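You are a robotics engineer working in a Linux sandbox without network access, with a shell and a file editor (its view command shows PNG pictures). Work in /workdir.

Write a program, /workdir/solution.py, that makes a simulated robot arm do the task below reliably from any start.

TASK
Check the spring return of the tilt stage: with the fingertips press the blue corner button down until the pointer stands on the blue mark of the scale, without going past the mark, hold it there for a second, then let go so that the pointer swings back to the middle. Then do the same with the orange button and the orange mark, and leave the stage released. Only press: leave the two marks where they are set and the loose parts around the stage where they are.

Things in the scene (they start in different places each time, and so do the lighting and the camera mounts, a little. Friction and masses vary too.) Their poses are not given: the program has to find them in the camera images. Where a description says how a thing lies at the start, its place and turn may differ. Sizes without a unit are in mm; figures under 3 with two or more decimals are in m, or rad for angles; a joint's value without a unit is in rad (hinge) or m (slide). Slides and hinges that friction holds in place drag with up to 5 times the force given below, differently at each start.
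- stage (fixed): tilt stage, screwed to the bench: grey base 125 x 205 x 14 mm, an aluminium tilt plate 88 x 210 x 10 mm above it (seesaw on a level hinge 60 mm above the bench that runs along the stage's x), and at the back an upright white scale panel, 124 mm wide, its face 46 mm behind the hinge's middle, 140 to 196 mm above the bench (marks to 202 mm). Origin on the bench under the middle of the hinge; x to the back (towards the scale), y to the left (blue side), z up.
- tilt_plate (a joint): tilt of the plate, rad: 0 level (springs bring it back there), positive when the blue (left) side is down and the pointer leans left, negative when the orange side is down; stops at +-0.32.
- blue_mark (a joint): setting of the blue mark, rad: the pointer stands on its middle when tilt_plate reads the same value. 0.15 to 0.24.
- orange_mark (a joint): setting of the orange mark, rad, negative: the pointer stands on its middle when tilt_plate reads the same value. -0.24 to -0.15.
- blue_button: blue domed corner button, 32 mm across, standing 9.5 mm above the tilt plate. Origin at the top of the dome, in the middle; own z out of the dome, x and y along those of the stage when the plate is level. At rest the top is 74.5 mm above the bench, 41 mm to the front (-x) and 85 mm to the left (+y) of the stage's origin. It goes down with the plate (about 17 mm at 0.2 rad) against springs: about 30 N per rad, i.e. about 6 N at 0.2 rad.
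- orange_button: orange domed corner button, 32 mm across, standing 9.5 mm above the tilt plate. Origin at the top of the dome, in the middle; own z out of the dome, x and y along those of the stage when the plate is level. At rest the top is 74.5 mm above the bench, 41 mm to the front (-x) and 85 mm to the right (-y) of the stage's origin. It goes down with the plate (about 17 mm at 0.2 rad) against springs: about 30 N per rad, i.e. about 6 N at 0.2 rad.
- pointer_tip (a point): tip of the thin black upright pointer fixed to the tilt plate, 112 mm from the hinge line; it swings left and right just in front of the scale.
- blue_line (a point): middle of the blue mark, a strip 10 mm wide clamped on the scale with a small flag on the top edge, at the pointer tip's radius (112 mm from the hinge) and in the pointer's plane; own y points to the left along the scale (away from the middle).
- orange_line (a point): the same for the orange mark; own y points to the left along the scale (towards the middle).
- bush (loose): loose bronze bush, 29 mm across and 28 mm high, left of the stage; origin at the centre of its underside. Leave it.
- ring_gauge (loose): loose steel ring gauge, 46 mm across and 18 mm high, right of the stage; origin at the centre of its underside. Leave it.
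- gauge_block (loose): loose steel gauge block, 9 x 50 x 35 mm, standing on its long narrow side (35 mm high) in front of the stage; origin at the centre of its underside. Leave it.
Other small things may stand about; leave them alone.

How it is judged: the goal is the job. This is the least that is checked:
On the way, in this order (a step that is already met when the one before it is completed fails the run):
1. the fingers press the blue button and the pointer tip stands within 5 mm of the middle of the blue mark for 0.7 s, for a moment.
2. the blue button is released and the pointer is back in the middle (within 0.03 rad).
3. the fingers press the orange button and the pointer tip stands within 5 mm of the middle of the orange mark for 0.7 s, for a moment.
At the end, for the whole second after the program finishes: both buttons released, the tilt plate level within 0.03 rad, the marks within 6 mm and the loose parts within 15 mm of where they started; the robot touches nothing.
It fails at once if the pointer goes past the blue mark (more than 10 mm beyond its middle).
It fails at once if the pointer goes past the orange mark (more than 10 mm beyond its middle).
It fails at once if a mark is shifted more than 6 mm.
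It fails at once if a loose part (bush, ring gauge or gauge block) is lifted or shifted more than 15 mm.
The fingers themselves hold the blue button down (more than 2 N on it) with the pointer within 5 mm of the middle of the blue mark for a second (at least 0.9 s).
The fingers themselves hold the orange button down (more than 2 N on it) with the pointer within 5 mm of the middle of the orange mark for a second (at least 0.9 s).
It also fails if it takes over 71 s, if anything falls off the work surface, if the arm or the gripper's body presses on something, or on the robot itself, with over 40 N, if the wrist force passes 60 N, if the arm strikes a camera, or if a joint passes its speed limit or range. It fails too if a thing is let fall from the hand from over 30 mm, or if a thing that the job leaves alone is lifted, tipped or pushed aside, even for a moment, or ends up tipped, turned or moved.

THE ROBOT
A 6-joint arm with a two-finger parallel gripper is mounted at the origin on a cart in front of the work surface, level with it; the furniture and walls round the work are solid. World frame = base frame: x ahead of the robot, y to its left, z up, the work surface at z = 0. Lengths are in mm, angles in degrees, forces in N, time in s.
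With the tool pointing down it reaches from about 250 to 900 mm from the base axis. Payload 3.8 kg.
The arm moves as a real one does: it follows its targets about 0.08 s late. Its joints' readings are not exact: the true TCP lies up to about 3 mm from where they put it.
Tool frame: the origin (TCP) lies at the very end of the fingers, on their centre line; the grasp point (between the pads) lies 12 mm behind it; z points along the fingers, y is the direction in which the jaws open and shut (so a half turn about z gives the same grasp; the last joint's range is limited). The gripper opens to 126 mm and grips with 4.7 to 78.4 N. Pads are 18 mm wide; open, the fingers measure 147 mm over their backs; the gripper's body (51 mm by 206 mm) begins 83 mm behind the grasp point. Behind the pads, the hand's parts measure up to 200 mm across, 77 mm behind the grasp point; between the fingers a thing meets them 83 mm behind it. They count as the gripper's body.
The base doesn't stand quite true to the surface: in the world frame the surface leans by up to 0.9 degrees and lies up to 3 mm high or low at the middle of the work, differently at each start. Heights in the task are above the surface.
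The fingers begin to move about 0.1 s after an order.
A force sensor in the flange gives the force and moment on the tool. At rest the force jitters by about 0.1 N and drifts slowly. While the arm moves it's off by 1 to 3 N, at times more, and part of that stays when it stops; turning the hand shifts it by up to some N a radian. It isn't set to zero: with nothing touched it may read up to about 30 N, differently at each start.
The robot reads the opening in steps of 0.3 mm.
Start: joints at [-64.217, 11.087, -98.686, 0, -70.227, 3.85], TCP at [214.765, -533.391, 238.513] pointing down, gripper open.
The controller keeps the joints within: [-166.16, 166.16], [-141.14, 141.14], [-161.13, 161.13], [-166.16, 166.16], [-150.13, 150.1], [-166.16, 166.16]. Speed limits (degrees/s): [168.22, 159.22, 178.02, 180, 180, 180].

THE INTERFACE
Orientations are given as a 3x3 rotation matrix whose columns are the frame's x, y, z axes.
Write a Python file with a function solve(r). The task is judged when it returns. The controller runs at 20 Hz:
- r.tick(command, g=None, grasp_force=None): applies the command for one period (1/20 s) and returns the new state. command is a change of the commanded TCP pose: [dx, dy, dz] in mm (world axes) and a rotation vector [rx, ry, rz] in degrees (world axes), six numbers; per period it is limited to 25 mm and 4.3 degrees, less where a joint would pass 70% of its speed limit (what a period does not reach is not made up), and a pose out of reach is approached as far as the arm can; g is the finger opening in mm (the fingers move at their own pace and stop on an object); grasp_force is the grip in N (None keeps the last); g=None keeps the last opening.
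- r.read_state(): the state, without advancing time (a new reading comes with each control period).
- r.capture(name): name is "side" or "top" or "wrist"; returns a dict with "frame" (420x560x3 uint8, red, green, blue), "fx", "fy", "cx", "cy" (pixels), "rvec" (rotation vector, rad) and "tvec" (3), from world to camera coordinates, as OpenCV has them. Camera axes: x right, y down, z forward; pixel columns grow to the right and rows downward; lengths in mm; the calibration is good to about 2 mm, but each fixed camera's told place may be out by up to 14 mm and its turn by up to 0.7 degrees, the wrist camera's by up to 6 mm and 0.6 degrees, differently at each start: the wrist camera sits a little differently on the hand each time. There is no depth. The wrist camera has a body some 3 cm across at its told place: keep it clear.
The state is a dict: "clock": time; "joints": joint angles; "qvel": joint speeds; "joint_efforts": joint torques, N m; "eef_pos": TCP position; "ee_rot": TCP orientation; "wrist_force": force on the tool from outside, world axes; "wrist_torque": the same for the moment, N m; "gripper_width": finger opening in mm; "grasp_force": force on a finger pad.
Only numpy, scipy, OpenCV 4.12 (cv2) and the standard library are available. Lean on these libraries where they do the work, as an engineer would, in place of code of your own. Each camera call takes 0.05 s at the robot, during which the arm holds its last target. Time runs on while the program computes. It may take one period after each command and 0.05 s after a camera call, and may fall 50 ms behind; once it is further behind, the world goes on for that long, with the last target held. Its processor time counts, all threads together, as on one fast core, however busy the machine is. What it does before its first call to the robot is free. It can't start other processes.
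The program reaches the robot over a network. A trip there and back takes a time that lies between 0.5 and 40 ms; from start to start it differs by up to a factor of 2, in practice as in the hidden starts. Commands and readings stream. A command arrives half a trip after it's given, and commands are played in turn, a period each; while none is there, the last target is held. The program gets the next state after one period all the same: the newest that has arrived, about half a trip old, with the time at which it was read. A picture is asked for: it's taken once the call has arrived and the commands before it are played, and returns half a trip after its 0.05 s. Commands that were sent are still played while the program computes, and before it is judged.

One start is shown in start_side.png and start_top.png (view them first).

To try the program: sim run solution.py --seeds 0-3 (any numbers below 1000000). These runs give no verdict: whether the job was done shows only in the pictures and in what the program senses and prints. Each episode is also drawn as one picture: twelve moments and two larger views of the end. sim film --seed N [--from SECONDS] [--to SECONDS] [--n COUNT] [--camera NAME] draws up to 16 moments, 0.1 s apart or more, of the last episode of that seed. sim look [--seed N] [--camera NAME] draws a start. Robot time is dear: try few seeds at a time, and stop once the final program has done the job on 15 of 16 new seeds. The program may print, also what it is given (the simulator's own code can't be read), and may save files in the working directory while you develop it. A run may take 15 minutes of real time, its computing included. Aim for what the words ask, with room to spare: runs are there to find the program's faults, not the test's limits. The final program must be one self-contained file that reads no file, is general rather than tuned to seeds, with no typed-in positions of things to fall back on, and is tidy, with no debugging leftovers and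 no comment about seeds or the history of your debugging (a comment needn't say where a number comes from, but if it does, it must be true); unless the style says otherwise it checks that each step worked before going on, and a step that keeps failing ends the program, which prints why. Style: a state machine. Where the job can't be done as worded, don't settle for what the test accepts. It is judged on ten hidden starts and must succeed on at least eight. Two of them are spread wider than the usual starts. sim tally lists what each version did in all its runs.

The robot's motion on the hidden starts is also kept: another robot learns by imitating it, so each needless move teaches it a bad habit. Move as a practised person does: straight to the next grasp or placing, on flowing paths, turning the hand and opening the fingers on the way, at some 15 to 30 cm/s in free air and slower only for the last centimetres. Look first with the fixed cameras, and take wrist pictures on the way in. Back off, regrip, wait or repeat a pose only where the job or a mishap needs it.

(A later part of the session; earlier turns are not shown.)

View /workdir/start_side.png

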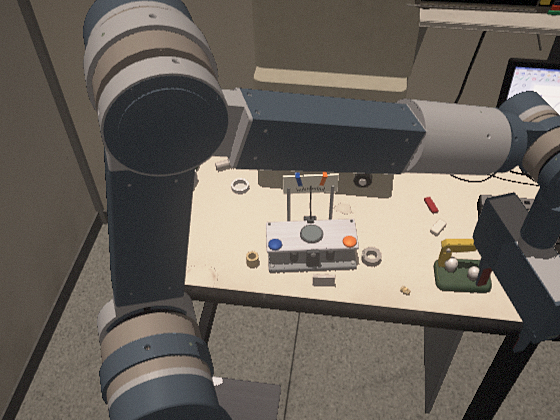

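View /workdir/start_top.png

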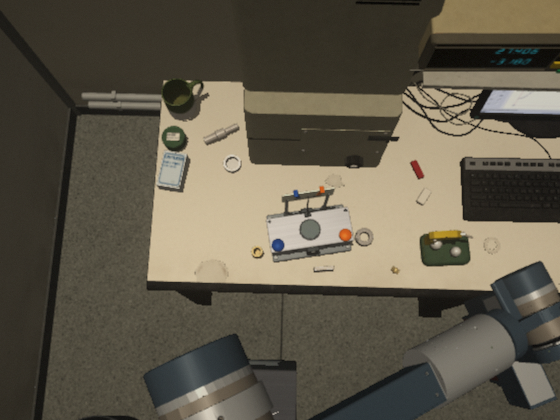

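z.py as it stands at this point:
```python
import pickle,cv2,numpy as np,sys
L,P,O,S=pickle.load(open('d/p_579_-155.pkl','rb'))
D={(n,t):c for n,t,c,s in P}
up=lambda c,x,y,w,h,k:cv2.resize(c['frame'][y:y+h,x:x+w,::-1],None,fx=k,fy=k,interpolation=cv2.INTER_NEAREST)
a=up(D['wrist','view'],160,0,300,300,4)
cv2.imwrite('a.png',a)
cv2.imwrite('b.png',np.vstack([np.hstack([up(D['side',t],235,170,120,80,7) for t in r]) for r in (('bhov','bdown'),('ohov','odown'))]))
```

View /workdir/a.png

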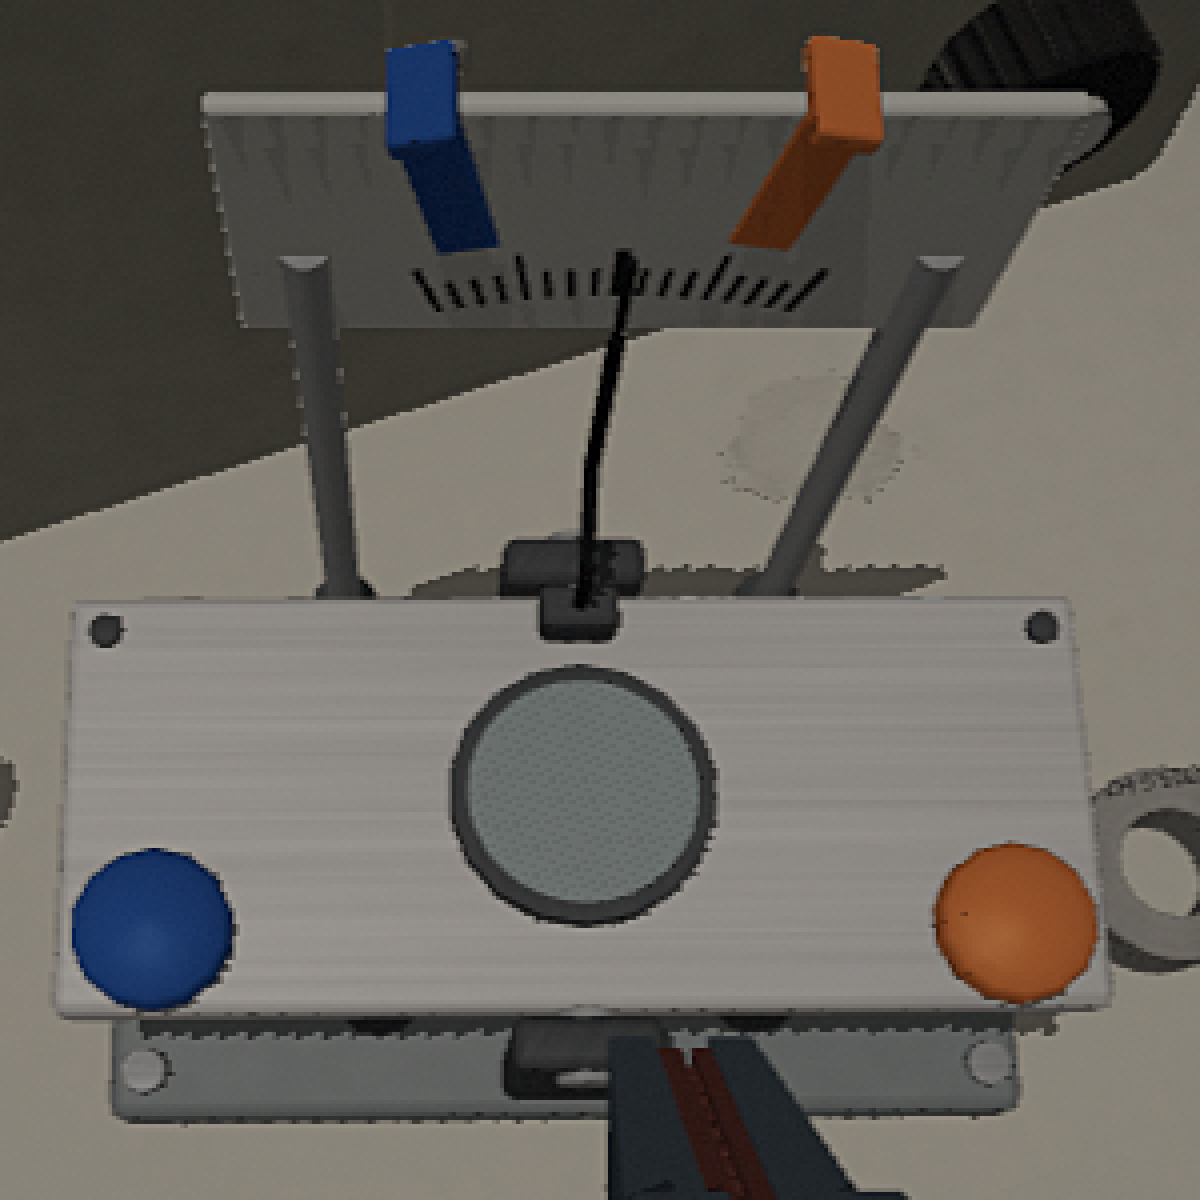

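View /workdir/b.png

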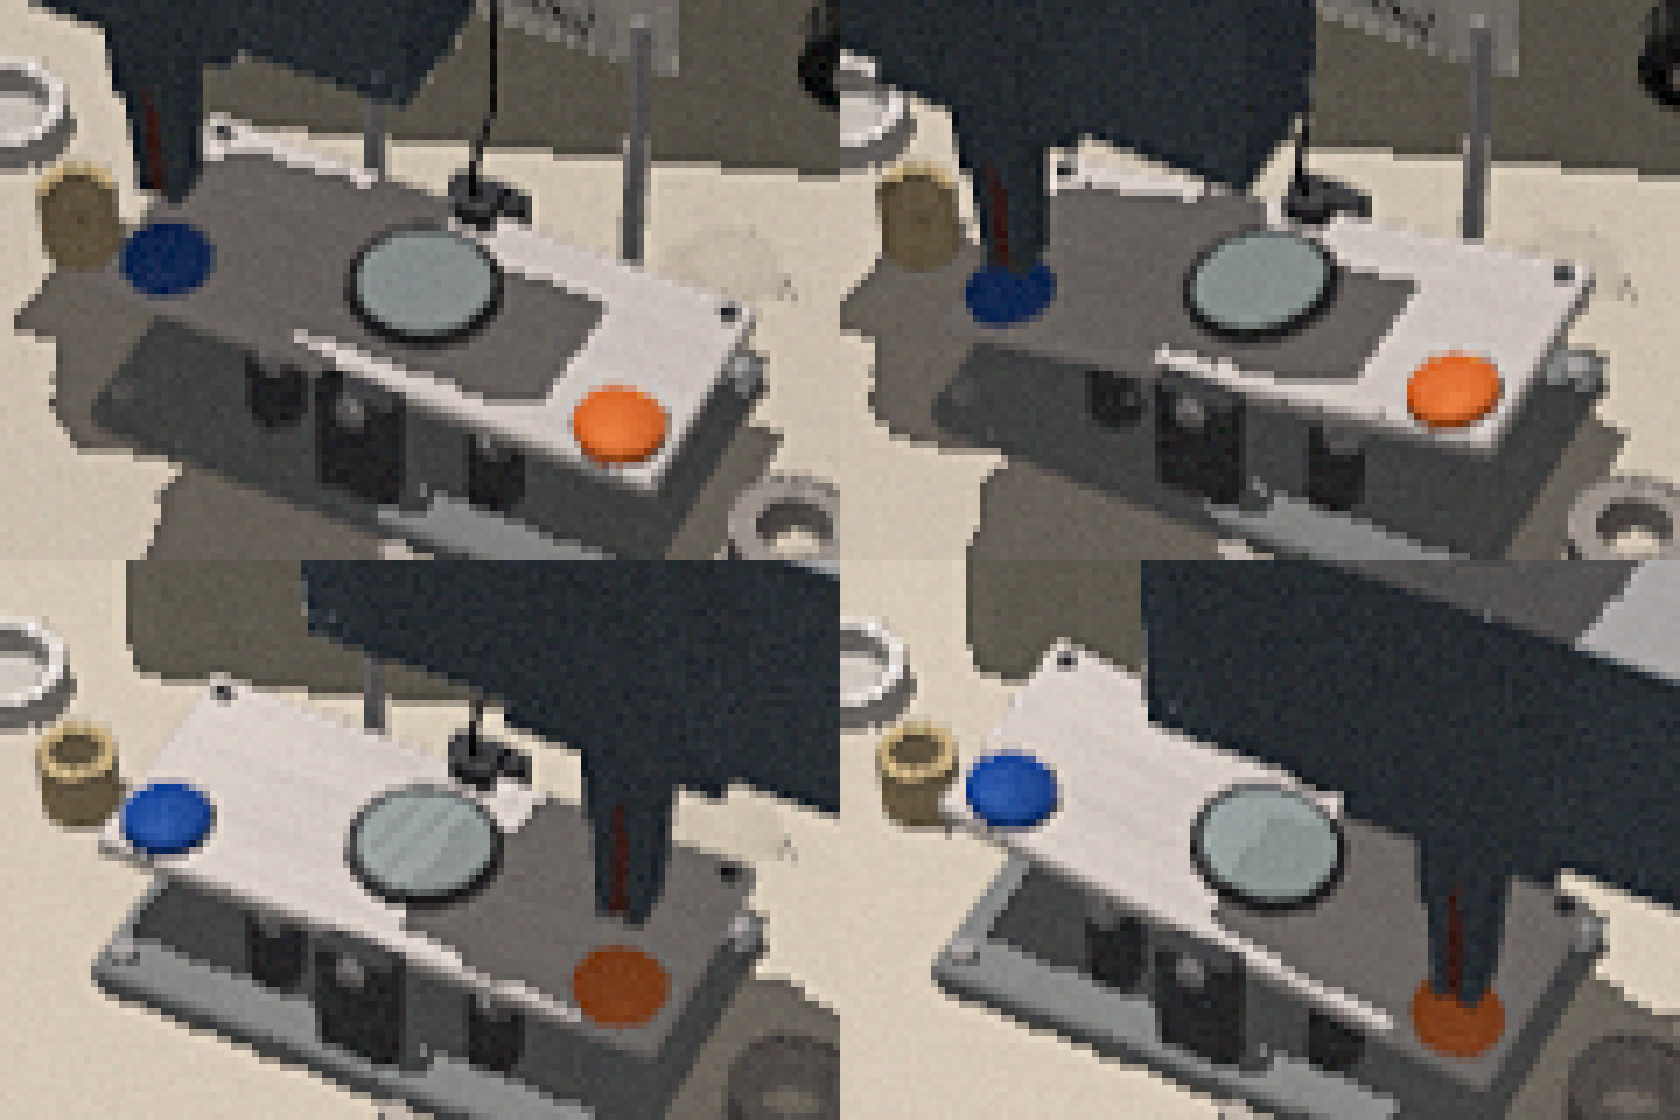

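```bash
cd /workdir; cat > z.py <<'E'
import pickle,cv2,numpy as np,sys
from scipy.optimize import least_squares
from scipy.spatial.transform import Rotation as Rot
np.set_printoptions(precision=2,suppress=True,linewidth=150)
L,P,O,S=pickle.load(open('d/p_579_-155.pkl','rb'))
D={(n,t):c for n,t,c,s in P}
def proj(c,X):
    q=(O+np.atleast_2d(X)@S.T)@cv2.Rodrigues(c['rvec'])[0].T+c['tvec']; return q[:,:2]/q[:,2:]*c['fx']+[c['cx'],c['cy']]
def blob(c,X,col):
    hsv=cv2.cvtColor(c['frame'],cv2.COLOR_RGB2HSV)
    m=cv2.inRange(hsv,*(((100,120,25),(125,255,255)),((4,140,50),(18,255,255)))[col])
    n,l,st,ce=cv2.connectedComponentsWithStats(m); d=np.linalg.norm(ce-proj(c,X),axis=1); d[st[:,4]<30]=1e9;d[0]=1e9; k=d.argmin(); return ce[k],st[k,4]
V=['in45','in52','view','dn8','dn16','x12']
for col,y in((0,85),(1,-85)):
    vs=[v for v in V if not(col and v=='dn16')]
    ob=[blob(D['wrist',v],[-41,y,69],col)[0] for v in vs]
    f=lambda X:np.concatenate([proj(D['wrist',v],X)[0]-o for v,o in zip(vs,ob)])
    r=least_squares(f,[-41,y,69]); print(r.x,r.fun)
    for t in ('start','view','bhov','bdown','ohov','odown'): print(t,blob(D['side',t],[-41,y,69],col))
for n,t,c,s in P:
    if n=='wrist':
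        R=cv2.Rodrigues(c['rvec'])[0]; p=-R.T@c['tvec']; print(t,s['clock'],S.T@(p-O),s['ee_rot'].T@(p-s['eef_pos']))
rows=[]
for x in (46,38):
    ims=[]
    for v in V[:4]:
        c=D['wrist',v]; Y,Z=np.meshgrid(np.arange(70,-70,-.3),np.arange(215,60,-.3))
        u=proj(c,np.c_[0*Y.ravel()+x,Y.ravel(),Z.ravel()]).astype('f4').reshape(*Y.shape,2)
        im=cv2.remap(c['frame'][...,::-1].copy(),u,None,1); im=cv2.convertScaleAbs(im,alpha=1.7)
        for z in(140,172,196): cv2.line(im,(0,int((215-z)/.3)),(60,int((215-z)/.3)),(0,255,0))
        im[::6,233]=(0,255,0); ims.append(im)
    rows.append(np.hstack(ims))
cv2.imwrite('a.png',np.vstack(rows))
E
python3 z.py
```

View /workdir/a.png

```text
[-53.44  82.63  69.41] [ 2.02 -0.39  0.77 -0.52  0.1  -0.6  -0.18 -0.3  -1.17  0.33 -0.76  0.88]
start (array([258.37, 206.44]), np.int32(99))
view (array([258.32, 206.42]), np.int32(100))
bhov (array([258.37, 206.46]), np.int32(101))
bdown (array([258.55, 211.4 ]), np.int32(82))
ohov (array([258.32, 206.42]), np.int32(100))
odown (array([258.92, 202.52]), np.int32(105))
[-51.48 -87.55  68.2 ] [ 1.25 -0.55  0.81 -0.77  0.56 -0.76  0.33 -0.46 -2.02  1.22]
start (array([322.86, 230.31]), np.int32(113))
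view (array([322.86, 230.31]), np.int32(113))
bhov (array([322.86, 230.31]), np.int32(113))
bdown (array([322.01, 225.42]), np.int32(110))
ohov (array([322.99, 230.41]), np.int32(116))
odown (array([322.74, 235.39]), np.int32(95))
start 0.1833 [-145.84 -519.    417.83] [  72.39  -23.23 -179.7 ]
in45 2.5 [-122.84  -71.09  410.67] [  74.06  -13.38 -180.18]
in52 2.9167 [-122.13  -11.46  409.  ] [  72.77  -16.73 -179.43]
view 3.6833 [-120.58   23.38  403.32] [  72.39  -23.23 -179.72]
dn8 4.275 [-94.04  36.03 383.76] [  66.99  -18.98 -187.69]
dn16 4.7417 [-20.7   76.29 327.33] [  64.72  -18.39 -188.79]
bhov 5.5083 [ 31.06 107.33 277.77] [  72.46  -23.14 -179.74]
bdown 8.2917 [ 31.61 108.01 239.5 ] [  72.4   -23.23 -179.72]
x12 9.8833 [ 30.63  39.27 280.93] [  72.19  -33.7  -179.57]
ohov 10.8417 [ 30.82 -63.13 281.15] [  72.38  -23.23 -179.71]
odown 13.6333 [ 31.54 -62.05 239.41] [  72.39  -23.23 -179.71]
```

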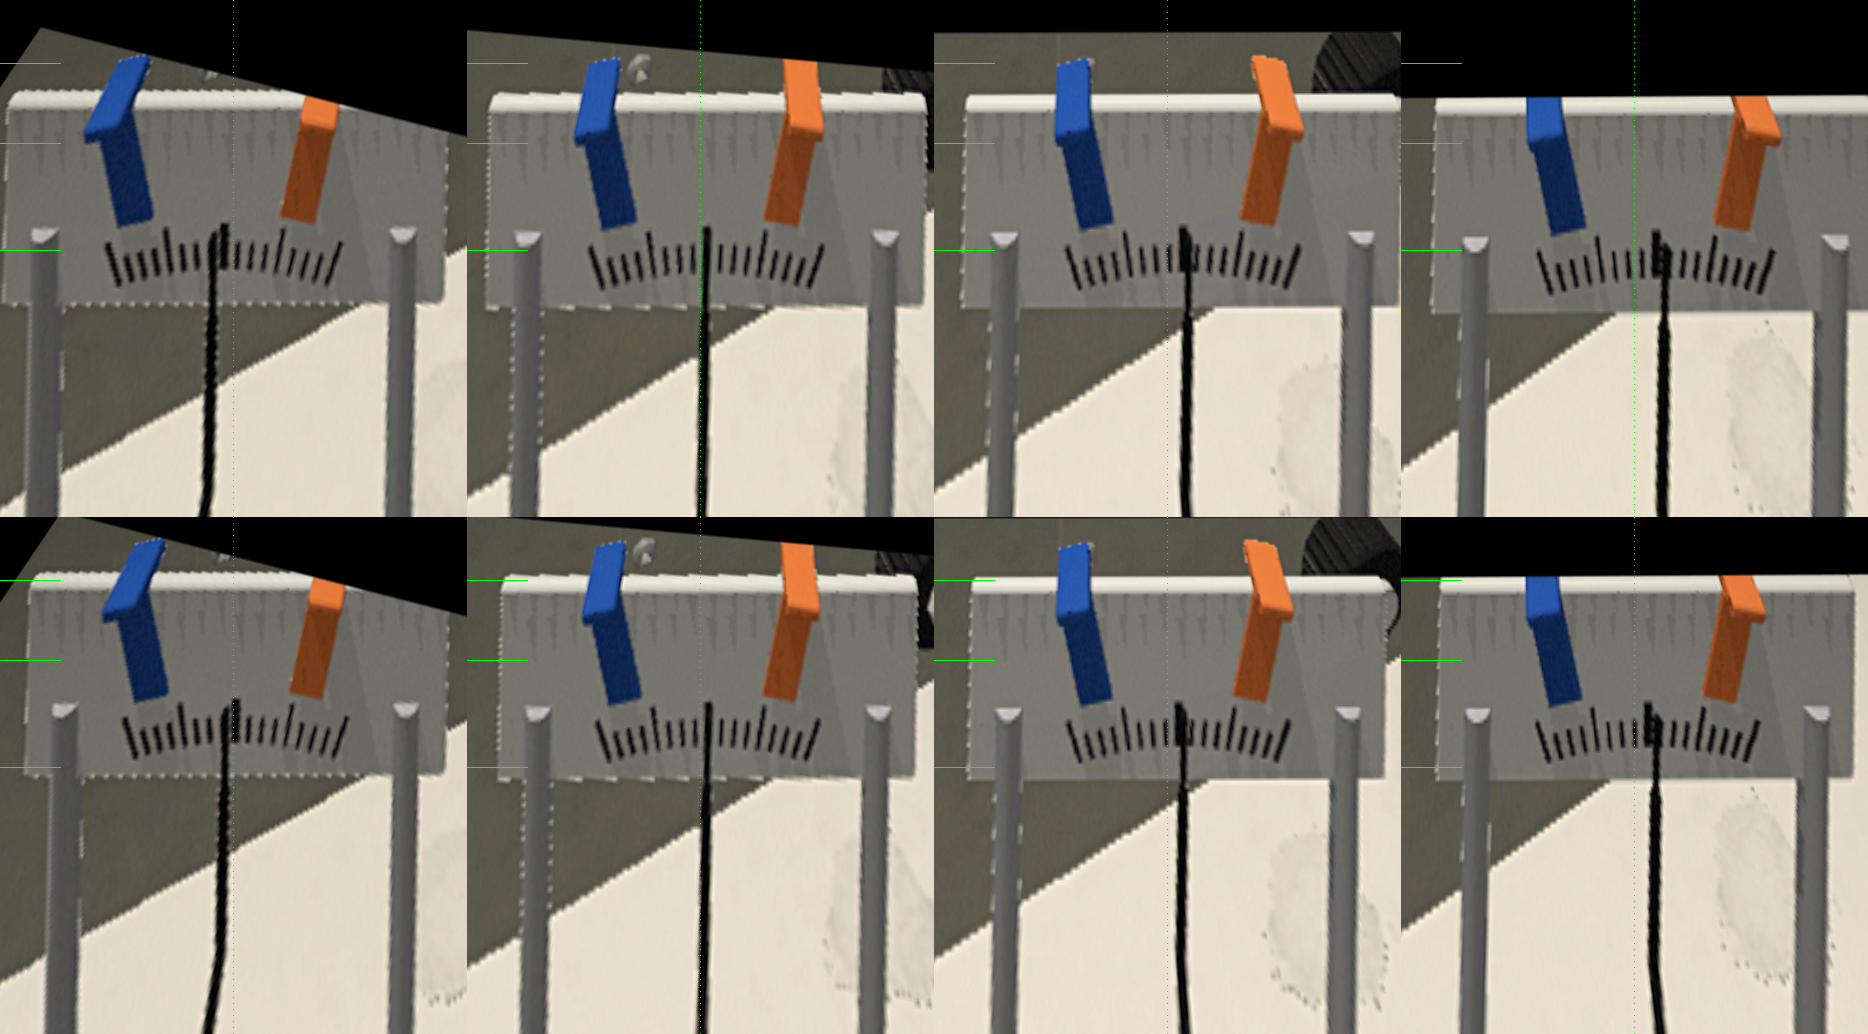

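```bash
cd /workdir; cat > z.py <<'E'
import pickle,cv2,numpy as np,sys
from scipy.optimize import least_squares
from scipy.spatial.transform import Rotation as Rot
np.set_printoptions(precision=2,suppress=True,linewidth=150)
L,P,O,S=pickle.load(open('d/p_579_-155.pkl','rb'))
D={(n,t):c for n,t,c,s in P}
def proj(c,X,p):
    X=Rot.from_rotvec(p[3:]).apply(np.atleast_2d(X))+p[:3]
    q=(O+X@S.T)@cv2.Rodrigues(c['rvec'])[0].T+c['tvec']; return q[:,:2]/q[:,2:]*c['fx']+[c['cx'],c['cy']]
c=D['wrist','view']
px=np.array([[152,929],[1015,922],[242,327],[974,327],[206,113],[1108,113]])/4+[160,0]-.5
X=np.array([[-41,85,67],[-41,-85,67],[46,62,140],[46,-62,140],[46,62,195],[46,-62,195.]])
r=least_squares(lambda p:(proj(c,X,p)-px).ravel(),np.zeros(6)); print(r.x[:3],np.degrees(r.x[3:]),r.fun)
k=.1
Y,Z=np.meshgrid(np.arange(65,-65,-k),np.arange(205,135,-k))
u=proj(c,np.c_[0*Y.ravel()+46,Y.ravel(),Z.ravel()],r.x).astype('f4').reshape(*Y.shape,2)
im=cv2.convertScaleAbs(cv2.remap(c['frame'][...,::-1].copy(),u,None,2),alpha=1.8)
for a in np.arange(-8,9)*.04:
    for R in (90,95,100,105,112): cv2.circle(im,(int((65-R*np.sin(a))/k),int((145-R*np.cos(a))/k)),2,(0,255,0),-1)
f=D['wrist','start']['frame'][...,::-1]
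z=np.hstack([cv2.resize(f[250:315,x:x+65],None,fx=10,fy=10,interpolation=0) for x in (140,460)])
cv2.imwrite('a.png',np.vstack([im,cv2.convertScaleAbs(z,alpha=2)]))
print(f[258:270,180],f[258:270,479],f[280,178],f[280,485])
def col(f):
    f=f.astype('f4');B,G,R=f[...,0],f[...,1],f[...,2]
    return np.clip(np.dstack([(B-G)/(B+10),0*B,(R-G)/(R+10)])*400,0,255).astype('u1')
I=[cv2.imread(f'pics/look_{i}.png') for i in range(1,13)]
cv2.imwrite('b.png',np.vstack([np.hstack([col(i)[100:320,130:500] for i in I[j:j+4]]) for j in (0,4,8)]))
E
python3 z.py
```

View /workdir/a.png

View /workdir/b.png

```text
[-12.11   0.4    2.34] [1.73 0.28 1.18] [-0.25  0.26  0.03 -0.64 -0.06  0.31  0.94  0.2  -0.01 -0.48 -0.55  0.34]
[[105 112 114]
 [ 97 104 106]
 [100 108 110]
 [107 114 116]
 [121 130 128]
 [ 11  15  42]
 [ 24  27  51]
 [ 27  30  54]
 [ 26  29  53]
 [ 26  31  53]
 [ 29  33  54]
 [ 26  30  53]] [[100 107 108]
 [101 109 110]
 [111 119 118]
 [  4   5  22]
 [ 19  22  47]
 [ 22  26  48]
 [ 23  25  47]
 [ 25  25  49]
 [ 25  29  53]
 [ 25  30  54]
 [ 27  30  55]
 [ 26  29  54]] [22 26 49] [23 26 48]
```

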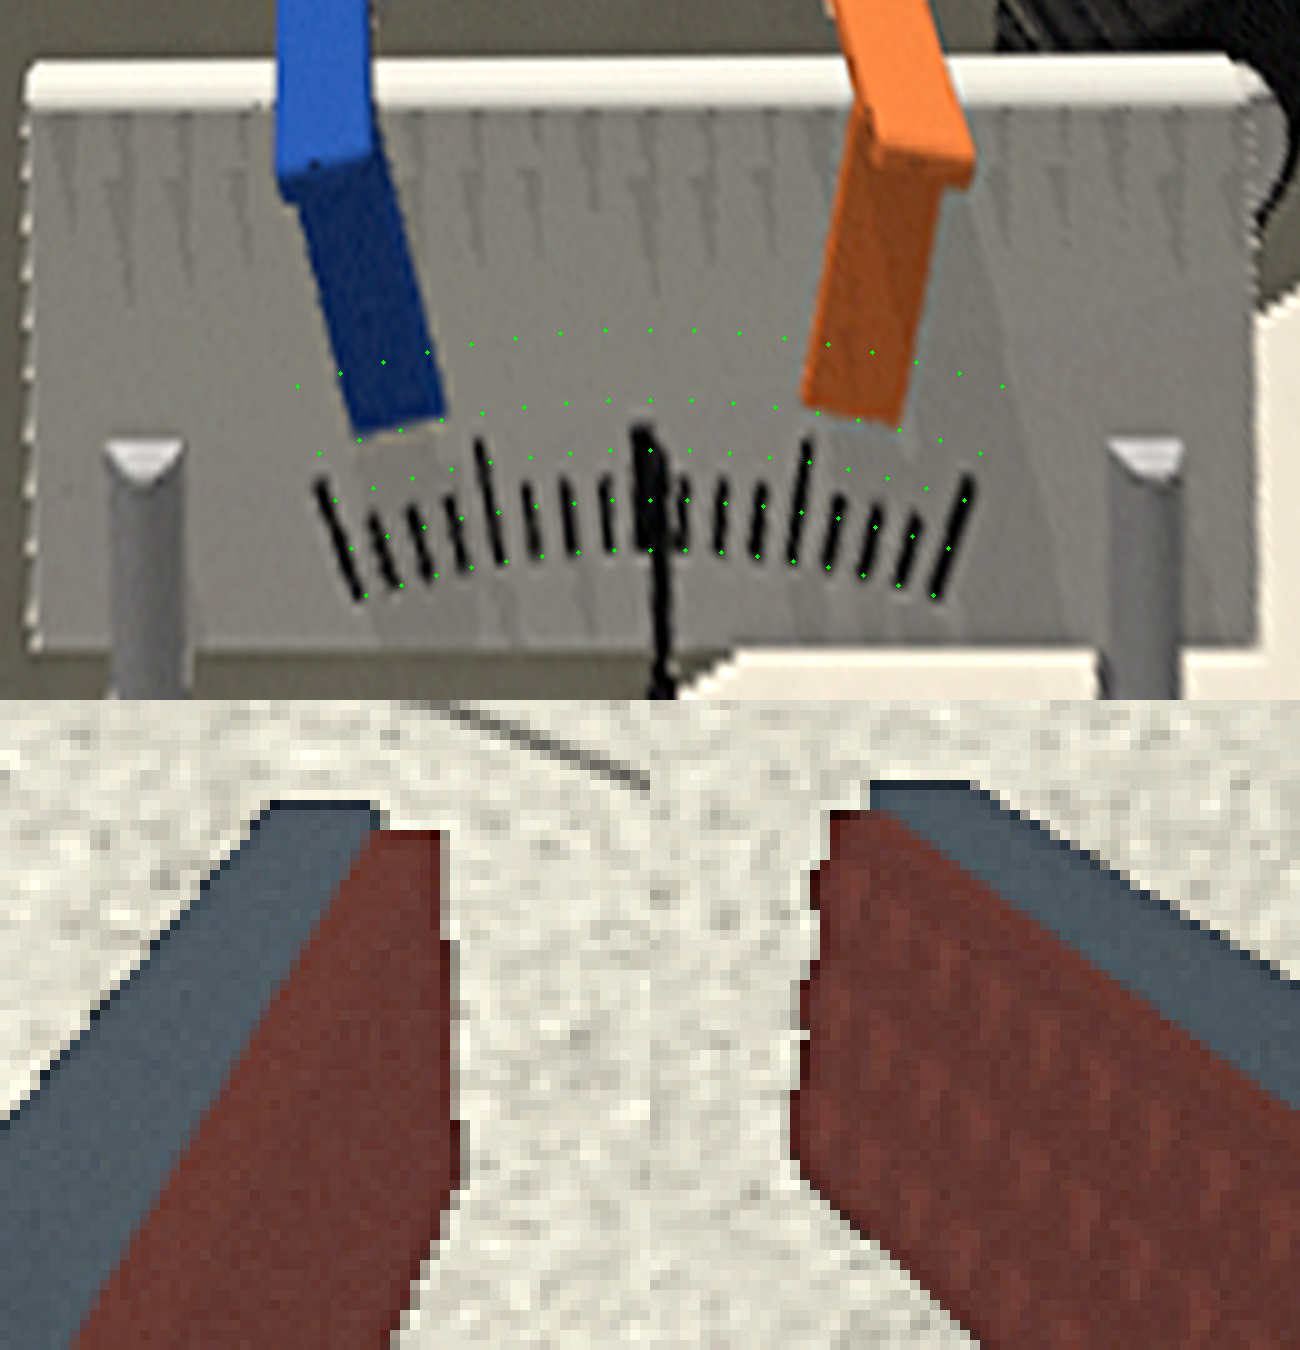

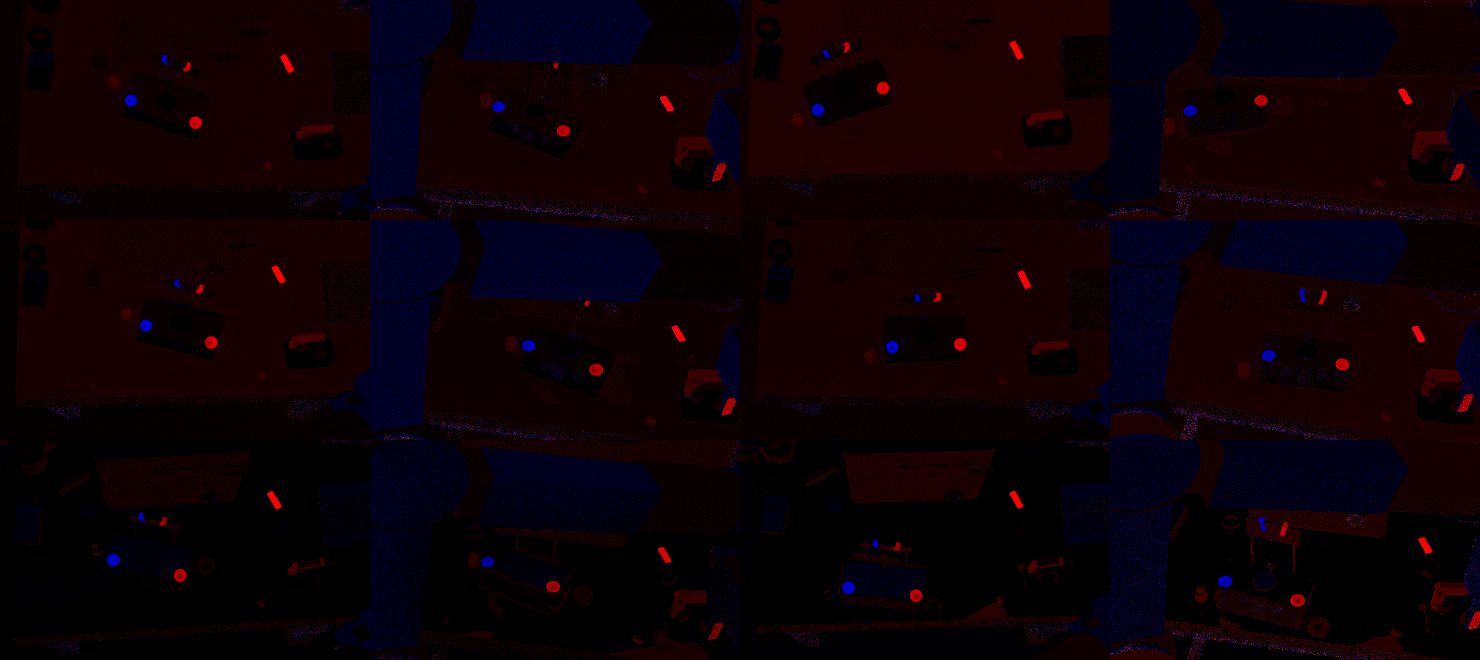

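```bash
cd /workdir; cat > solution.py <<'E'
"""Spring-return check of the tilt stage, as a state machine.

The top camera finds the stage, the wrist camera reads the two marks on the way in, and the
closed fingertips press each button in turn. The hand hides the scale while it presses, so
the side camera measures the tilt from how far the other button has risen.
Lengths are in mm and angles in rad. A hand pose is (x, y, z, yaw, forward lean).
"""
from itertools import product

import cv2
import numpy as np
from scipy.interpolate import CubicHermiteSpline
from scipy.ndimage import binary_fill_holes, center_of_mass
from scipy.optimize import least_squares
from scipy.spatial.transform import Rotation

# The stage, in its own frame. A side is +1 (blue) or -1 (orange), the sign of its y and tilt.
BLUE, ORANGE = 1, -1
NAME = {BLUE: "blue", ORANGE: "orange"}
HINGE_Z = 60.0
BUTTON_X, BUTTON_Y, BUTTON_RADIUS = -41.0, 85.0, 16.0
BUTTON_TOP = 14.5            # top of the dome, above the hinge
BUTTON_MIDDLE = 7.0          # middle of the dome's outline, above the hinge
SCALE_X = 46.0
POINTER_RADIUS = 112.0
TICK_STEP, TICK_INNER, TICK_SHORT, TICK_LONG = 0.04, 90.0, 97.0, 102.0
MARK_RANGE = (0.13, 0.26)    # plausible readings of a mark

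# The hand.
PAD_HALF_WIDTH = 9.0
GRIP_FORCE = 20.0

# Motion.
PERIOD = 0.05
TRAVEL_SPEED = 215.0         # mean, mm/s
PRESS_SPEED = 25.0
VIEW_POINT, VIEW_LEAN = (-85.0, 10.0, 215.0), np.radians(29)
CLEARANCE = 10.0             # the slow stroke starts this far above a button
LOOK_TILT = 0.08             # the stroke's end is corrected this far before the mark

# Checks.
ON_MARK = 0.014              # 1.6 mm at the pointer's tip
STILL_ON_MARK = 0.03
LEVEL = 0.02
HOLD_TIME = 1.1
MIN_FORCE, MAX_FORCE = 2.0, 20.0
TRIES = 3


class Failure(Exception):
    """The job cannot go on; the message says why."""


# ---------------------------------------------------------------- geometry

class Frame:
    """A rigid frame in the world."""

    def __init__(self, origin, rotation):
        self.origin, self.rotation = np.asarray(origin, float), rotation

    def to_world(self, points):
        return self.rotation.apply(points) + self.origin

    def to_local(self, points):
        return self.rotation.inv().apply(points - self.origin)

    def moved(self, change):
        """This frame after a shift and a rotation vector, both along its own axes."""
        return Frame(self.to_world(change[:3]), self.rotation * Rotation.from_rotvec(change[3:]))

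    @property
    def yaw(self):
        x_axis = self.rotation.apply([1.0, 0.0, 0.0])
        return np.arctan2(x_axis[1], x_axis[0])


class Picture:
    """A camera picture; `shift` corrects the camera's told place, along its own axes."""

    def __init__(self, shot, shift=(0.0, 0.0, 0.0)):
        self.image = shot["frame"]
        self.focal = np.array([shot["fx"], shot["fy"]])
        self.centre = np.array([shot["cx"], shot["cy"]])
        rotation = Rotation.from_rotvec(np.ravel(shot["rvec"])).inv()
        self.camera = Frame(rotation.apply(np.array(shift) - np.ravel(shot["tvec"])), rotation)

    def project(self, points, shift=0.0):
        local = self.camera.to_local(points) - shift
        return local[..., :2] / local[..., 2:] * self.focal + self.centre

    def at_height(self, pixel, z):
        ray = self.camera.rotation.apply(np.append((pixel - self.centre) / self.focal, 1.0))
        return self.camera.origin + ray * (z - self.camera.origin[2]) / ray[2]

    def pixels_per_mm(self, point):
        return self.focal[0] / self.camera.to_local(point)[2]


def button_point(side, height, tilt=0.0):
    """The point on a button's axis `height` above the hinge, in the stage's frame."""
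    y, cos, sin = side * BUTTON_Y, np.cos(tilt), np.sin(tilt)
    return np.array([BUTTON_X, y * cos + height * sin, HINGE_Z - y * sin + height * cos])


def hand_rotation(pose):
    return Rotation.from_euler("ZYX", [pose[3], -pose[4], np.pi])


# ---------------------------------------------------------------- vision

def colour_share(image, side):
    """How far each pixel has a side's colour, 0 to 1, whatever the brightness."""
    strong = image[..., 2 if side == BLUE else 0].astype(np.float32)
    return np.clip(((strong - image[..., 1]) / (strong + 10) - 0.2) / 0.16, 0, 1)


def round_blobs(image, side, radius):
    """(centre, area) of each round blob of a side's colour with about this radius in pixels."""
    share = colour_share(image, side)
    _, labels, stats, _ = cv2.connectedComponentsWithStats(np.uint8(share > 0.5), connectivity=4)
    blobs = []
    for label in np.flatnonzero(stats[1:, cv2.CC_STAT_AREA] > radius ** 2) + 1:
        x, y, w, h, _ = stats[label]
        if min(x, y, image.shape[1] - x - w, image.shape[0] - y - h) < 1:
            continue
        box = np.s_[y - 1:y + h + 1, x - 1:x + w + 1]
        solid = np.uint8(binary_fill_holes(labels[box] == label))
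        rim = cv2.dilate(solid, None) * share[box]
        weight = np.maximum(rim, cv2.erode(solid, None))
        spread = np.linalg.eigvalsh(np.cov(np.nonzero(solid)))
        if 0.5 < weight.sum() / (np.pi * radius ** 2) < 1.5 and spread[1] < 2.6 * spread[0]:
            blobs.append((np.array(center_of_mass(weight))[::-1] + [x - 1, y - 1], weight.sum()))
    return blobs


def find_button(picture, stage, side, reach=45.0):
    """(centre, area) of a button within `reach` mm of where it should be, or None."""
    point = stage.to_world(button_point(side, BUTTON_MIDDLE))
    expected, scale = picture.project(point), picture.pixels_per_mm(point)
    half = (reach + BUTTON_RADIUS) * scale
    (x0, y0), (x1, y1) = np.clip([expected - half, expected + half], 0, None).astype(int)
    window = picture.image[y0:y1, x0:x1]
    blobs = round_blobs(window, side, BUTTON_RADIUS * scale) if window.size else []
    return min(((centre + [x0, y0], area) for centre, area in blobs),
               key=lambda blob: np.linalg.norm(blob[0] - expected), default=None)


def find_stage(picture):
    """The stage's frame from a blue and an orange button the right distance apart, or None."""
    z = HINGE_Z + BUTTON_MIDDLE
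    radius = BUTTON_RADIUS * picture.pixels_per_mm(picture.at_height(picture.centre, z))
    places = [[picture.at_height(centre, z) for centre, _ in round_blobs(picture.image, side, radius)]
              for side in (BLUE, ORANGE)]

    def misfit(pair):
        return abs(np.linalg.norm(pair[0] - pair[1]) - 2 * BUTTON_Y)

    pair = min(product(*places), key=misfit, default=None)
    if pair is None or misfit(pair) > 10:
        return None
    across = pair[0] - pair[1]
    rotation = Rotation.from_euler("z", np.arctan2(-across[0], across[1]))
    return Frame(np.mean(pair, axis=0) - rotation.apply([BUTTON_X, 0.0, z]), rotation)


def wrist_camera_shift(picture, state):
    """How far the wrist camera sits from its told place, from the corners of the open pads."""
    hand = Frame(state["eef_pos"], Rotation.from_matrix(state["ee_rot"]))
    half = state["gripper_width"] / 2
    corners = hand.to_world([[PAD_HALF_WIDTH, -half, 0.0], [PAD_HALF_WIDTH, half, 0.0]])
    red = np.uint8(colour_share(picture.image, ORANGE) > 0.5)
    _, labels, stats, _ = cv2.connectedComponentsWithStats(red, connectivity=4)
    large = np.flatnonzero(stats[1:, cv2.CC_STAT_AREA] > 400) + 1
    seen = []
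    for expected, inward in zip(picture.project(corners), (1, -1)):
        found = []
        for label in large:
            top = stats[label, cv2.CC_STAT_TOP]
            columns = np.nonzero(labels[top:top + 3] == label)[1]
            found.append(np.array([inward * (np.max(inward * columns) + 0.5), top - 0.5]))
        found = [corner for corner in found if np.linalg.norm(corner - expected) < 35]
        if len(found) != 1:
            return None
        seen.append(found[0])
    return least_squares(lambda shift: (picture.project(corners, shift) - seen).ravel(), np.zeros(3)).x


def fit_stage(picture, stage, points, pixels):
    """The stage's frame that puts these points on these pixels, leaning no more than needed."""
    def residual(change):
        seen = picture.project(stage.moved(change).to_world(points))
        return np.append(seen - pixels, 10 * change[3:5])

    return stage.moved(least_squares(residual, np.zeros(6), method="lm").x)


class ScaleReader:
    """Reads the scale from a picture of it warped to a face-on view."""

    STEP = 0.4  # mm per pixel of the face-on view

    def __init__(self):
        self.y, self.z = np.meshgrid(np.arange(48, -48, -self.STEP), np.arange(135, 65, -self.STEP))
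        self.radius, self.angle = np.hypot(self.y, self.z), np.arctan2(self.y, self.z)
        index = np.round(self.angle / TICK_STEP)
        ticks = ((abs(self.angle - index * TICK_STEP) * self.radius < 0.7) & (abs(index) <= 8)
                 & (self.radius > TICK_INNER)
                 & (self.radius < np.where(index % 4 == 0, TICK_LONG, TICK_SHORT)))
        x, y, w, h = cv2.boundingRect(np.uint8(ticks))
        self.tick_corner = np.array([x - 4, y - 4])
        self.ticks = cv2.GaussianBlur(np.float32(ticks), (0, 0), 1.0)[y - 4:y + h + 4, x - 4:x + w + 4]

    @staticmethod
    def point(y, z):
        return np.stack(np.broadcast_arrays(SCALE_X, y, HINGE_Z + z), axis=-1)

    def face_on(self, picture, stage):
        rows, columns = [0, 0, -1, -1], [0, -1, 0, -1]
        corners = self.point(self.y[rows, columns], self.z[rows, columns])
        h, w = self.y.shape
        warp = cv2.getPerspectiveTransform(np.float32(picture.project(stage.to_world(corners))),
                                           np.float32([[0, 0], [w - 1, 0], [0, h - 1], [w - 1, h - 1]]))
        return cv2.warpPerspective(picture.image, warp, (w, h))

    def zero_pixel(self, picture, stage):
        """Where the foot of the middle tick is in the picture, or None."""
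        value = self.face_on(picture, stage).max(axis=2)
        lines = cv2.morphologyEx(value, cv2.MORPH_BLACKHAT, np.ones((1, 9), np.uint8))
        match = cv2.matchTemplate(np.float32(lines), self.ticks, cv2.TM_CCOEFF_NORMED)
        _, score, _, corner = cv2.minMaxLoc(match)
        if score < 0.4:
            return None
        dy, dz = (self.tick_corner - corner) * self.STEP
        return picture.project(stage.to_world(self.point(dy, TICK_INNER + dz)))

    def marks(self, picture, stage):
        """The tilt at which the pointer stands on each mark, or None."""
        face = self.face_on(picture, stage)
        band = abs(self.radius - POINTER_RADIUS) < 4
        marks = {}
        for side in (BLUE, ORANGE):
            strip = (colour_share(face, side) > 0.5) & band & (side * self.angle > 0)
            width = strip.sum() * self.STEP ** 2 / 8
            if not 8 < width < 14:
                return None
            marks[side] = float(np.median(self.angle[strip]))
            if not MARK_RANGE[0] < side * marks[side] < MARK_RANGE[1]:
                return None
        return marks

    def read(self, picture, stage):
        """(refined frame of the stage, marks) from a wrist picture, or None."""
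        buttons = [find_button(picture, stage, side) for side in (BLUE, ORANGE)]
        if None in buttons:
            return None
        points = [button_point(side, BUTTON_MIDDLE) for side in (BLUE, ORANGE)]
        pixels = [centre for centre, _ in buttons]
        stage = fit_stage(picture, stage, points, pixels)
        zero = self.zero_pixel(picture, stage)
        if zero is None:
            return None
        stage = fit_stage(picture, stage, points + [self.point(0.0, TICK_INNER)], pixels + [zero])
        marks = self.marks(picture, stage)
        return marks and (stage, marks)


class TiltGauge:
    """Measures the tilt in side pictures, from how far one button is from its place at rest."""

    def __init__(self, level_picture, stage, side):
        self.stage, self.side = stage, side
        self.rest = find_button(level_picture, stage, side)

    def read(self, picture):
        """The tilt, or None if the button is not seen whole."""
        now = find_button(picture, self.stage, self.side)
        if self.rest is None or now is None or abs(now[1] / self.rest[1] - 1) > 0.2:
            return None
        tilts = np.linspace(-0.35, 0.35, 351)
        points = [button_point(self.side, BUTTON_MIDDLE, tilt) for tilt in tilts]
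        track = picture.project(self.stage.to_world(points))
        miss = np.linalg.norm(track - track[len(tilts) // 2] - (now[0] - self.rest[0]), axis=1)
        return tilts[miss.argmin()] if miss.min() < 1.0 else None


# ---------------------------------------------------------------- motion

class Arm:
    """Plays smooth paths of hand poses, with the fingers shut and a watch on the force."""

    def __init__(self, robot):
        self.robot = robot
        self.state = robot.read_state()
        rotation = self.state["ee_rot"]
        self.pose = np.append(self.state["eef_pos"], [np.arctan2(rotation[1][0], rotation[0][0]), 0.0])
        self.velocity = np.zeros(5)
        self.forces = [np.array(self.state["wrist_force"])]
        self.zero_force()

    def force(self):
        """The force on the hand, averaged over the last periods."""
        return np.mean(self.forces[-4:], axis=0) - self.force_offset

    def zero_force(self):
        self.force_offset = np.median(self.forces[-8:], axis=0)

    def step(self, pose):
        turn = (hand_rotation(pose) * hand_rotation(self.pose).inv()).as_rotvec(degrees=True)
        self.state = self.robot.tick(np.append(pose[:3] - self.pose[:3], turn), 0.0, GRIP_FORCE)
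        self.pose = pose
        self.forces.append(np.array(self.state["wrist_force"]))

    def follow(self, *legs, guarded=True):
        """Flow on from the present motion through legs of (duration, end pose, end velocity)."""
        durations, poses, velocities = zip(*legs)
        knots = np.cumsum([0] + [max(1, round(duration / PERIOD)) for duration in durations])
        path = CubicHermiteSpline(knots * PERIOD, [self.pose, *poses], [self.velocity, *velocities])
        for tick in range(1, knots[-1] + 1):
            self.step(path(tick * PERIOD))
            if guarded and np.linalg.norm(self.force()) > MAX_FORCE:
                raise Failure(f"the hand met an unexpected force of {np.linalg.norm(self.force()):.0f} N")
        self.velocity = np.array(velocities[-1], float)

    def stop_at(self, pose, duration, guarded=True):
        self.follow((duration, pose, np.zeros(5)), guarded=guarded)

    def wait(self, duration):
        self.velocity = np.zeros(5)
        self.stop_at(self.pose, duration)

    def look(self, camera, shift=(0.0, 0.0, 0.0)):
        """A picture, and the height of the fingertips at the time it was taken."""
        before = self.state
        picture = Picture(self.robot.capture(camera), shift)
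        after = self.state = self.robot.read_state()
        height = np.interp(after["clock"] - PERIOD, [before["clock"], after["clock"]],
                           [before["eef_pos"][2], after["eef_pos"][2]])
        return picture, height


# ---------------------------------------------------------------- the job

class Job:
    """Each state is a method that does its step, checks it and returns the next state."""

    def __init__(self, robot):
        self.reader = ScaleReader()
        self.arm = Arm(robot)
        self.side = BLUE
        self.stage = self.marks = self.gauge = self.camera_shift = None
        self.height_error = 0.0  # of the pressed button, as far as the side camera has shown it
        self.failures = {}

    def run(self):
        state = self.locate
        try:
            while state:
                state = state()
        except Failure as failure:
            print(f"Stopped in state '{state.__name__}': {failure}")
            if self.marks:
                self.arm.velocity = np.zeros(5)
                self.arm.stop_at(self.arm.pose + [0, 0, 40, 0, 0], 0.8, guarded=False)

    def retry(self, reason):
        """Count a failed check; the job ends when the same one keeps failing."""
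        self.failures[reason] = self.failures.get(reason, 0) + 1
        if self.failures[reason] >= TRIES:
            raise Failure(reason)

    def pose(self, point, lean=0.0):
        return np.append(self.stage.to_world(point), [self.stage.yaw, lean])

    def velocity(self, vector):
        return np.append(self.stage.rotation.apply(vector), [0.0, 0.0])

    def over_button(self, height):
        return self.pose(button_point(self.side, BUTTON_TOP + height))

    def on_button(self, tilt):
        """The pose in which the fingertips hold the plate at this tilt."""
        return self.pose(button_point(self.side, BUTTON_TOP, tilt) + [0, 0, self.height_error])

    def measure_tilt(self):
        """The tilt now and the fingertips' height; from that height alone if the view is blocked."""
        picture, height = self.arm.look("side")
        tilt = self.gauge.read(picture)
        if tilt is None:
            print("The side camera does not see the free button: going by the depth of the stroke.")
            tilt = self.side * np.arcsin((self.on_button(0.0)[2] - height) / BUTTON_Y)
        return tilt, height

    def check_return(self):
        """Check that the plate is level again, and return the side picture that shows it."""
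        while True:
            picture, _ = self.arm.look("side")
            tilt = self.gauge.read(picture)
            if tilt is None:
                print(f"{NAME[self.side]}: released, but the side camera cannot confirm the return.")
                return picture
            if abs(tilt) < LEVEL:
                print(f"{NAME[self.side]}: released, back at {tilt:+.3f} rad")
                return picture
            self.retry(f"the plate does not come back level from the {NAME[self.side]} side")
            self.arm.wait(0.4)

    # States

    def locate(self):
        """Find the stage from above, and the wrist camera's true place from the open fingers."""
        self.stage = find_stage(self.arm.look("top")[0])
        if self.stage is None:
            self.retry("the top camera does not see the two buttons")
            return self.locate
        self.camera_shift = wrist_camera_shift(self.arm.look("wrist")[0], self.arm.state)
        if self.camera_shift is None:
            print("The finger pads are not seen: using the wrist camera's told place.")
            self.camera_shift = np.zeros(3)
        return self.approach

    def approach(self):
        """Swing in front of the scale, shutting the fingers, already heading for the blue button."""
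        view = self.pose(VIEW_POINT, VIEW_LEAN)
        duration = np.linalg.norm(view[:3] - self.arm.pose[:3]) / TRAVEL_SPEED
        self.arm.follow((duration, view, self.velocity([35.0, 90.0, -45.0])))
        return self.read_marks

    def read_marks(self):
        reading = self.reader.read(self.arm.look("wrist", self.camera_shift)[0], self.stage)
        if reading is None:
            self.retry("the wrist camera cannot read the scale")
            self.arm.stop_at(self.arm.pose + self.velocity([-5.0, -15.0, 25.0]), 0.5)
            self.arm.wait(0.15)
            return self.read_marks
        self.stage, self.marks = reading
        return self.descend

    def descend(self):
        """Go down to the blue button, noting on the way where the orange one rests."""
        self.arm.follow((0.95, self.over_button(CLEARANCE + 12), self.velocity([0.0, 0.0, -70.0])))
        self.gauge = TiltGauge(self.arm.look("side")[0], self.stage, ORANGE)
        self.arm.follow((0.25, self.over_button(CLEARANCE), self.velocity([0.0, 0.0, -PRESS_SPEED])))
        if self.arm.state["gripper_width"] > 3:
            raise Failure("the fingers did not shut")
        return self.press

    def press(self):
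        """One slow stroke, its end corrected by a look at the plate on the way down."""
        mark = self.marks[self.side]
        self.arm.zero_force()
        self.height_error = 0.0
        partway = self.on_button(mark - self.side * LOOK_TILT / 2)
        self.arm.follow(((self.arm.pose[2] - partway[2]) / PRESS_SPEED, partway,
                         self.velocity([0.0, 0.0, -0.7 * PRESS_SPEED])))
        tilt, height = self.measure_tilt()
        self.height_error = height - self.on_button(tilt)[2]
        end = self.on_button(mark)
        self.arm.stop_at(end, max(0.25, 2 * abs(self.arm.pose[2] - end[2]) / PRESS_SPEED))
        return self.settle

    def settle(self):
        """Check that the pointer is on the mark, and make up what is missing."""
        mark = self.marks[self.side]
        self.arm.wait(0.2)
        tilt, _ = self.measure_tilt()
        if abs(tilt - mark) <= ON_MARK:
            return self.hold
        self.retry(f"the pointer does not come to the {NAME[self.side]} mark")
        self.arm.stop_at(self.arm.pose + self.on_button(mark) - self.on_button(tilt), 0.3)
        return self.settle

    def hold(self):
        mark = self.marks[self.side]
        self.arm.wait(HOLD_TIME)
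        tilt, _ = self.measure_tilt()
        force = self.arm.force()[2]
        if abs(tilt - mark) > STILL_ON_MARK or force < MIN_FORCE:
            self.retry(f"the {NAME[self.side]} button does not stay held on its mark")
            return self.settle
        print(f"{NAME[self.side]}: mark at {mark:+.3f} rad, held at {tilt:+.3f} rad with {force:.1f} N")
        return self.cross_over if self.side == BLUE else self.withdraw

    def cross_over(self):
        """Let the blue button up and arc over to the orange one, checking the return on the way."""
        above = button_point(ORANGE, BUTTON_TOP + 32) + [0.0, 35.0, 0.0]
        self.arm.follow((0.5, self.over_button(16), self.velocity([0.0, -20.0, 90.0])),
                        (0.75, self.pose(above), self.velocity([0.0, -170.0, -25.0])))
        picture = self.check_return()
        self.side = ORANGE
        self.gauge = TiltGauge(picture, self.stage, BLUE)
        self.arm.follow((0.55, self.over_button(CLEARANCE), self.velocity([0.0, 0.0, -PRESS_SPEED])))
        return self.press

    def withdraw(self):
        """Let the orange button up and stop clear of the stage."""
        self.arm.stop_at(self.over_button(45), 0.9)
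        self.check_return()
        return None


def solve(r):
    Job(r).run()
E
cat > rec.py <<'E'

import pickle as _pk
_solve=solve
class _R:
    def __init__(s,r): s.r=r; s.L=[]; s.P=[]
    def read_state(s): return s.r.read_state()
    def tick(s,c,g=None,f=None):
        st=s.r.tick(c,g,f); s.L.append((np.array(c),st)); return st
    def capture(s,n):
        c=s.r.capture(n); s.P.append((n,c,s.r.read_state())); return c
def solve(r):
    R=_R(r); j=Job(R)
    oh=j.hold
    def hold():
        n=oh(); R.capture('wrist'); print('  height_error %.2f'%j.height_error); return n
    j.hold=hold
    j.run()
    print('  shift',j.camera_shift.round(1),'stage',j.stage.origin.round(1),j.stage.rotation.as_euler('xyz',True).round(1),j.failures)
    _pk.dump((R.L,R.P,j.stage.origin,j.stage.rotation.as_matrix(),j.marks,j.camera_shift),open('d/r_%d_%d.pkl'%tuple(j.stage.origin[:2]),'wb'))
E
cat > t.py <<'E'
import pickle,time
from solution import *
np.set_printoptions(precision=3,suppress=True)
L,P,O,S=pickle.load(open('d/p_579_-155.pkl','rb'))
D={(n,t):c for n,t,c,s in P}
t=time.time(); st=find_stage(Picture(D['top','start'])); print(st.origin,O,time.time()-t)
t=time.time(); sh=wrist_camera_shift(Picture(D['wrist','start']),P[2][3]); print(sh,time.time()-t)
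rd=ScaleReader()
for v in ('in45','in52','view','dn8'):
    t=time.time(); r=rd.read(Picture(D['wrist',v],sh),st); print(v,time.time()-t,r and (st.to_local(r[0].origin),r[0].rotation.as_euler('xyz',True),r[1],[r[0].to_world(button_point(s,14.5))[2] for s in(1,-1)]))
for a,b,s in(('bhov','bdown',-1),('ohov','odown',1),('bhov','ohov',-1)):
    g=TiltGauge(Picture(D['side',a]),st,s); t=time.time(); print(g.read(Picture(D['side',b])),time.time()-t)
E
python3 t.py
```

```text
[ 580.271 -155.166   -0.   ] [ 579.587 -155.311    0.   ] 0.11158347129821777
[-1.374 -3.6    3.788] 0.05942249298095703
in45 0.05518507957458496 (array([-9.359,  0.271, -0.69 ]), array([  0.688,   1.014, -19.567]), {1: 0.2351330908560543, -1: -0.19632288981053544}, [np.float64(75.53926953602996), np.float64(73.49817858199486)])
in52 0.04277539253234863 (array([-9.669,  0.491, -1.673]), array([  1.009,   1.28 , -19.468]), {1: 0.23568689514551355, -1: -0.19670199612474581}, [np.float64(75.2088631766545), np.float64(72.21554856205012)])
view 0.04569268226623535 (array([-9.673,  0.368, -1.811]), array([  1.052,   1.261, -19.441]), {1: 0.2331578477139096, -1: -0.1990968171401838}, [np.float64(75.12132894212965), np.float64(72.00156359352013)])
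dn8 0.05106687545776367 (array([-9.571,  0.169, -1.906]), array([  1.116,   1.16 , -19.486]), {1: 0.2332445325942346, -1: -0.19982864507298864}, [np.float64(75.05041429366383), np.float64(71.73923703452269)])
0.19000000000000006 0.01946878433227539
-0.17999999999999997 0.012336015701293945
-0.00599999999999995 0.01582026481628418
```

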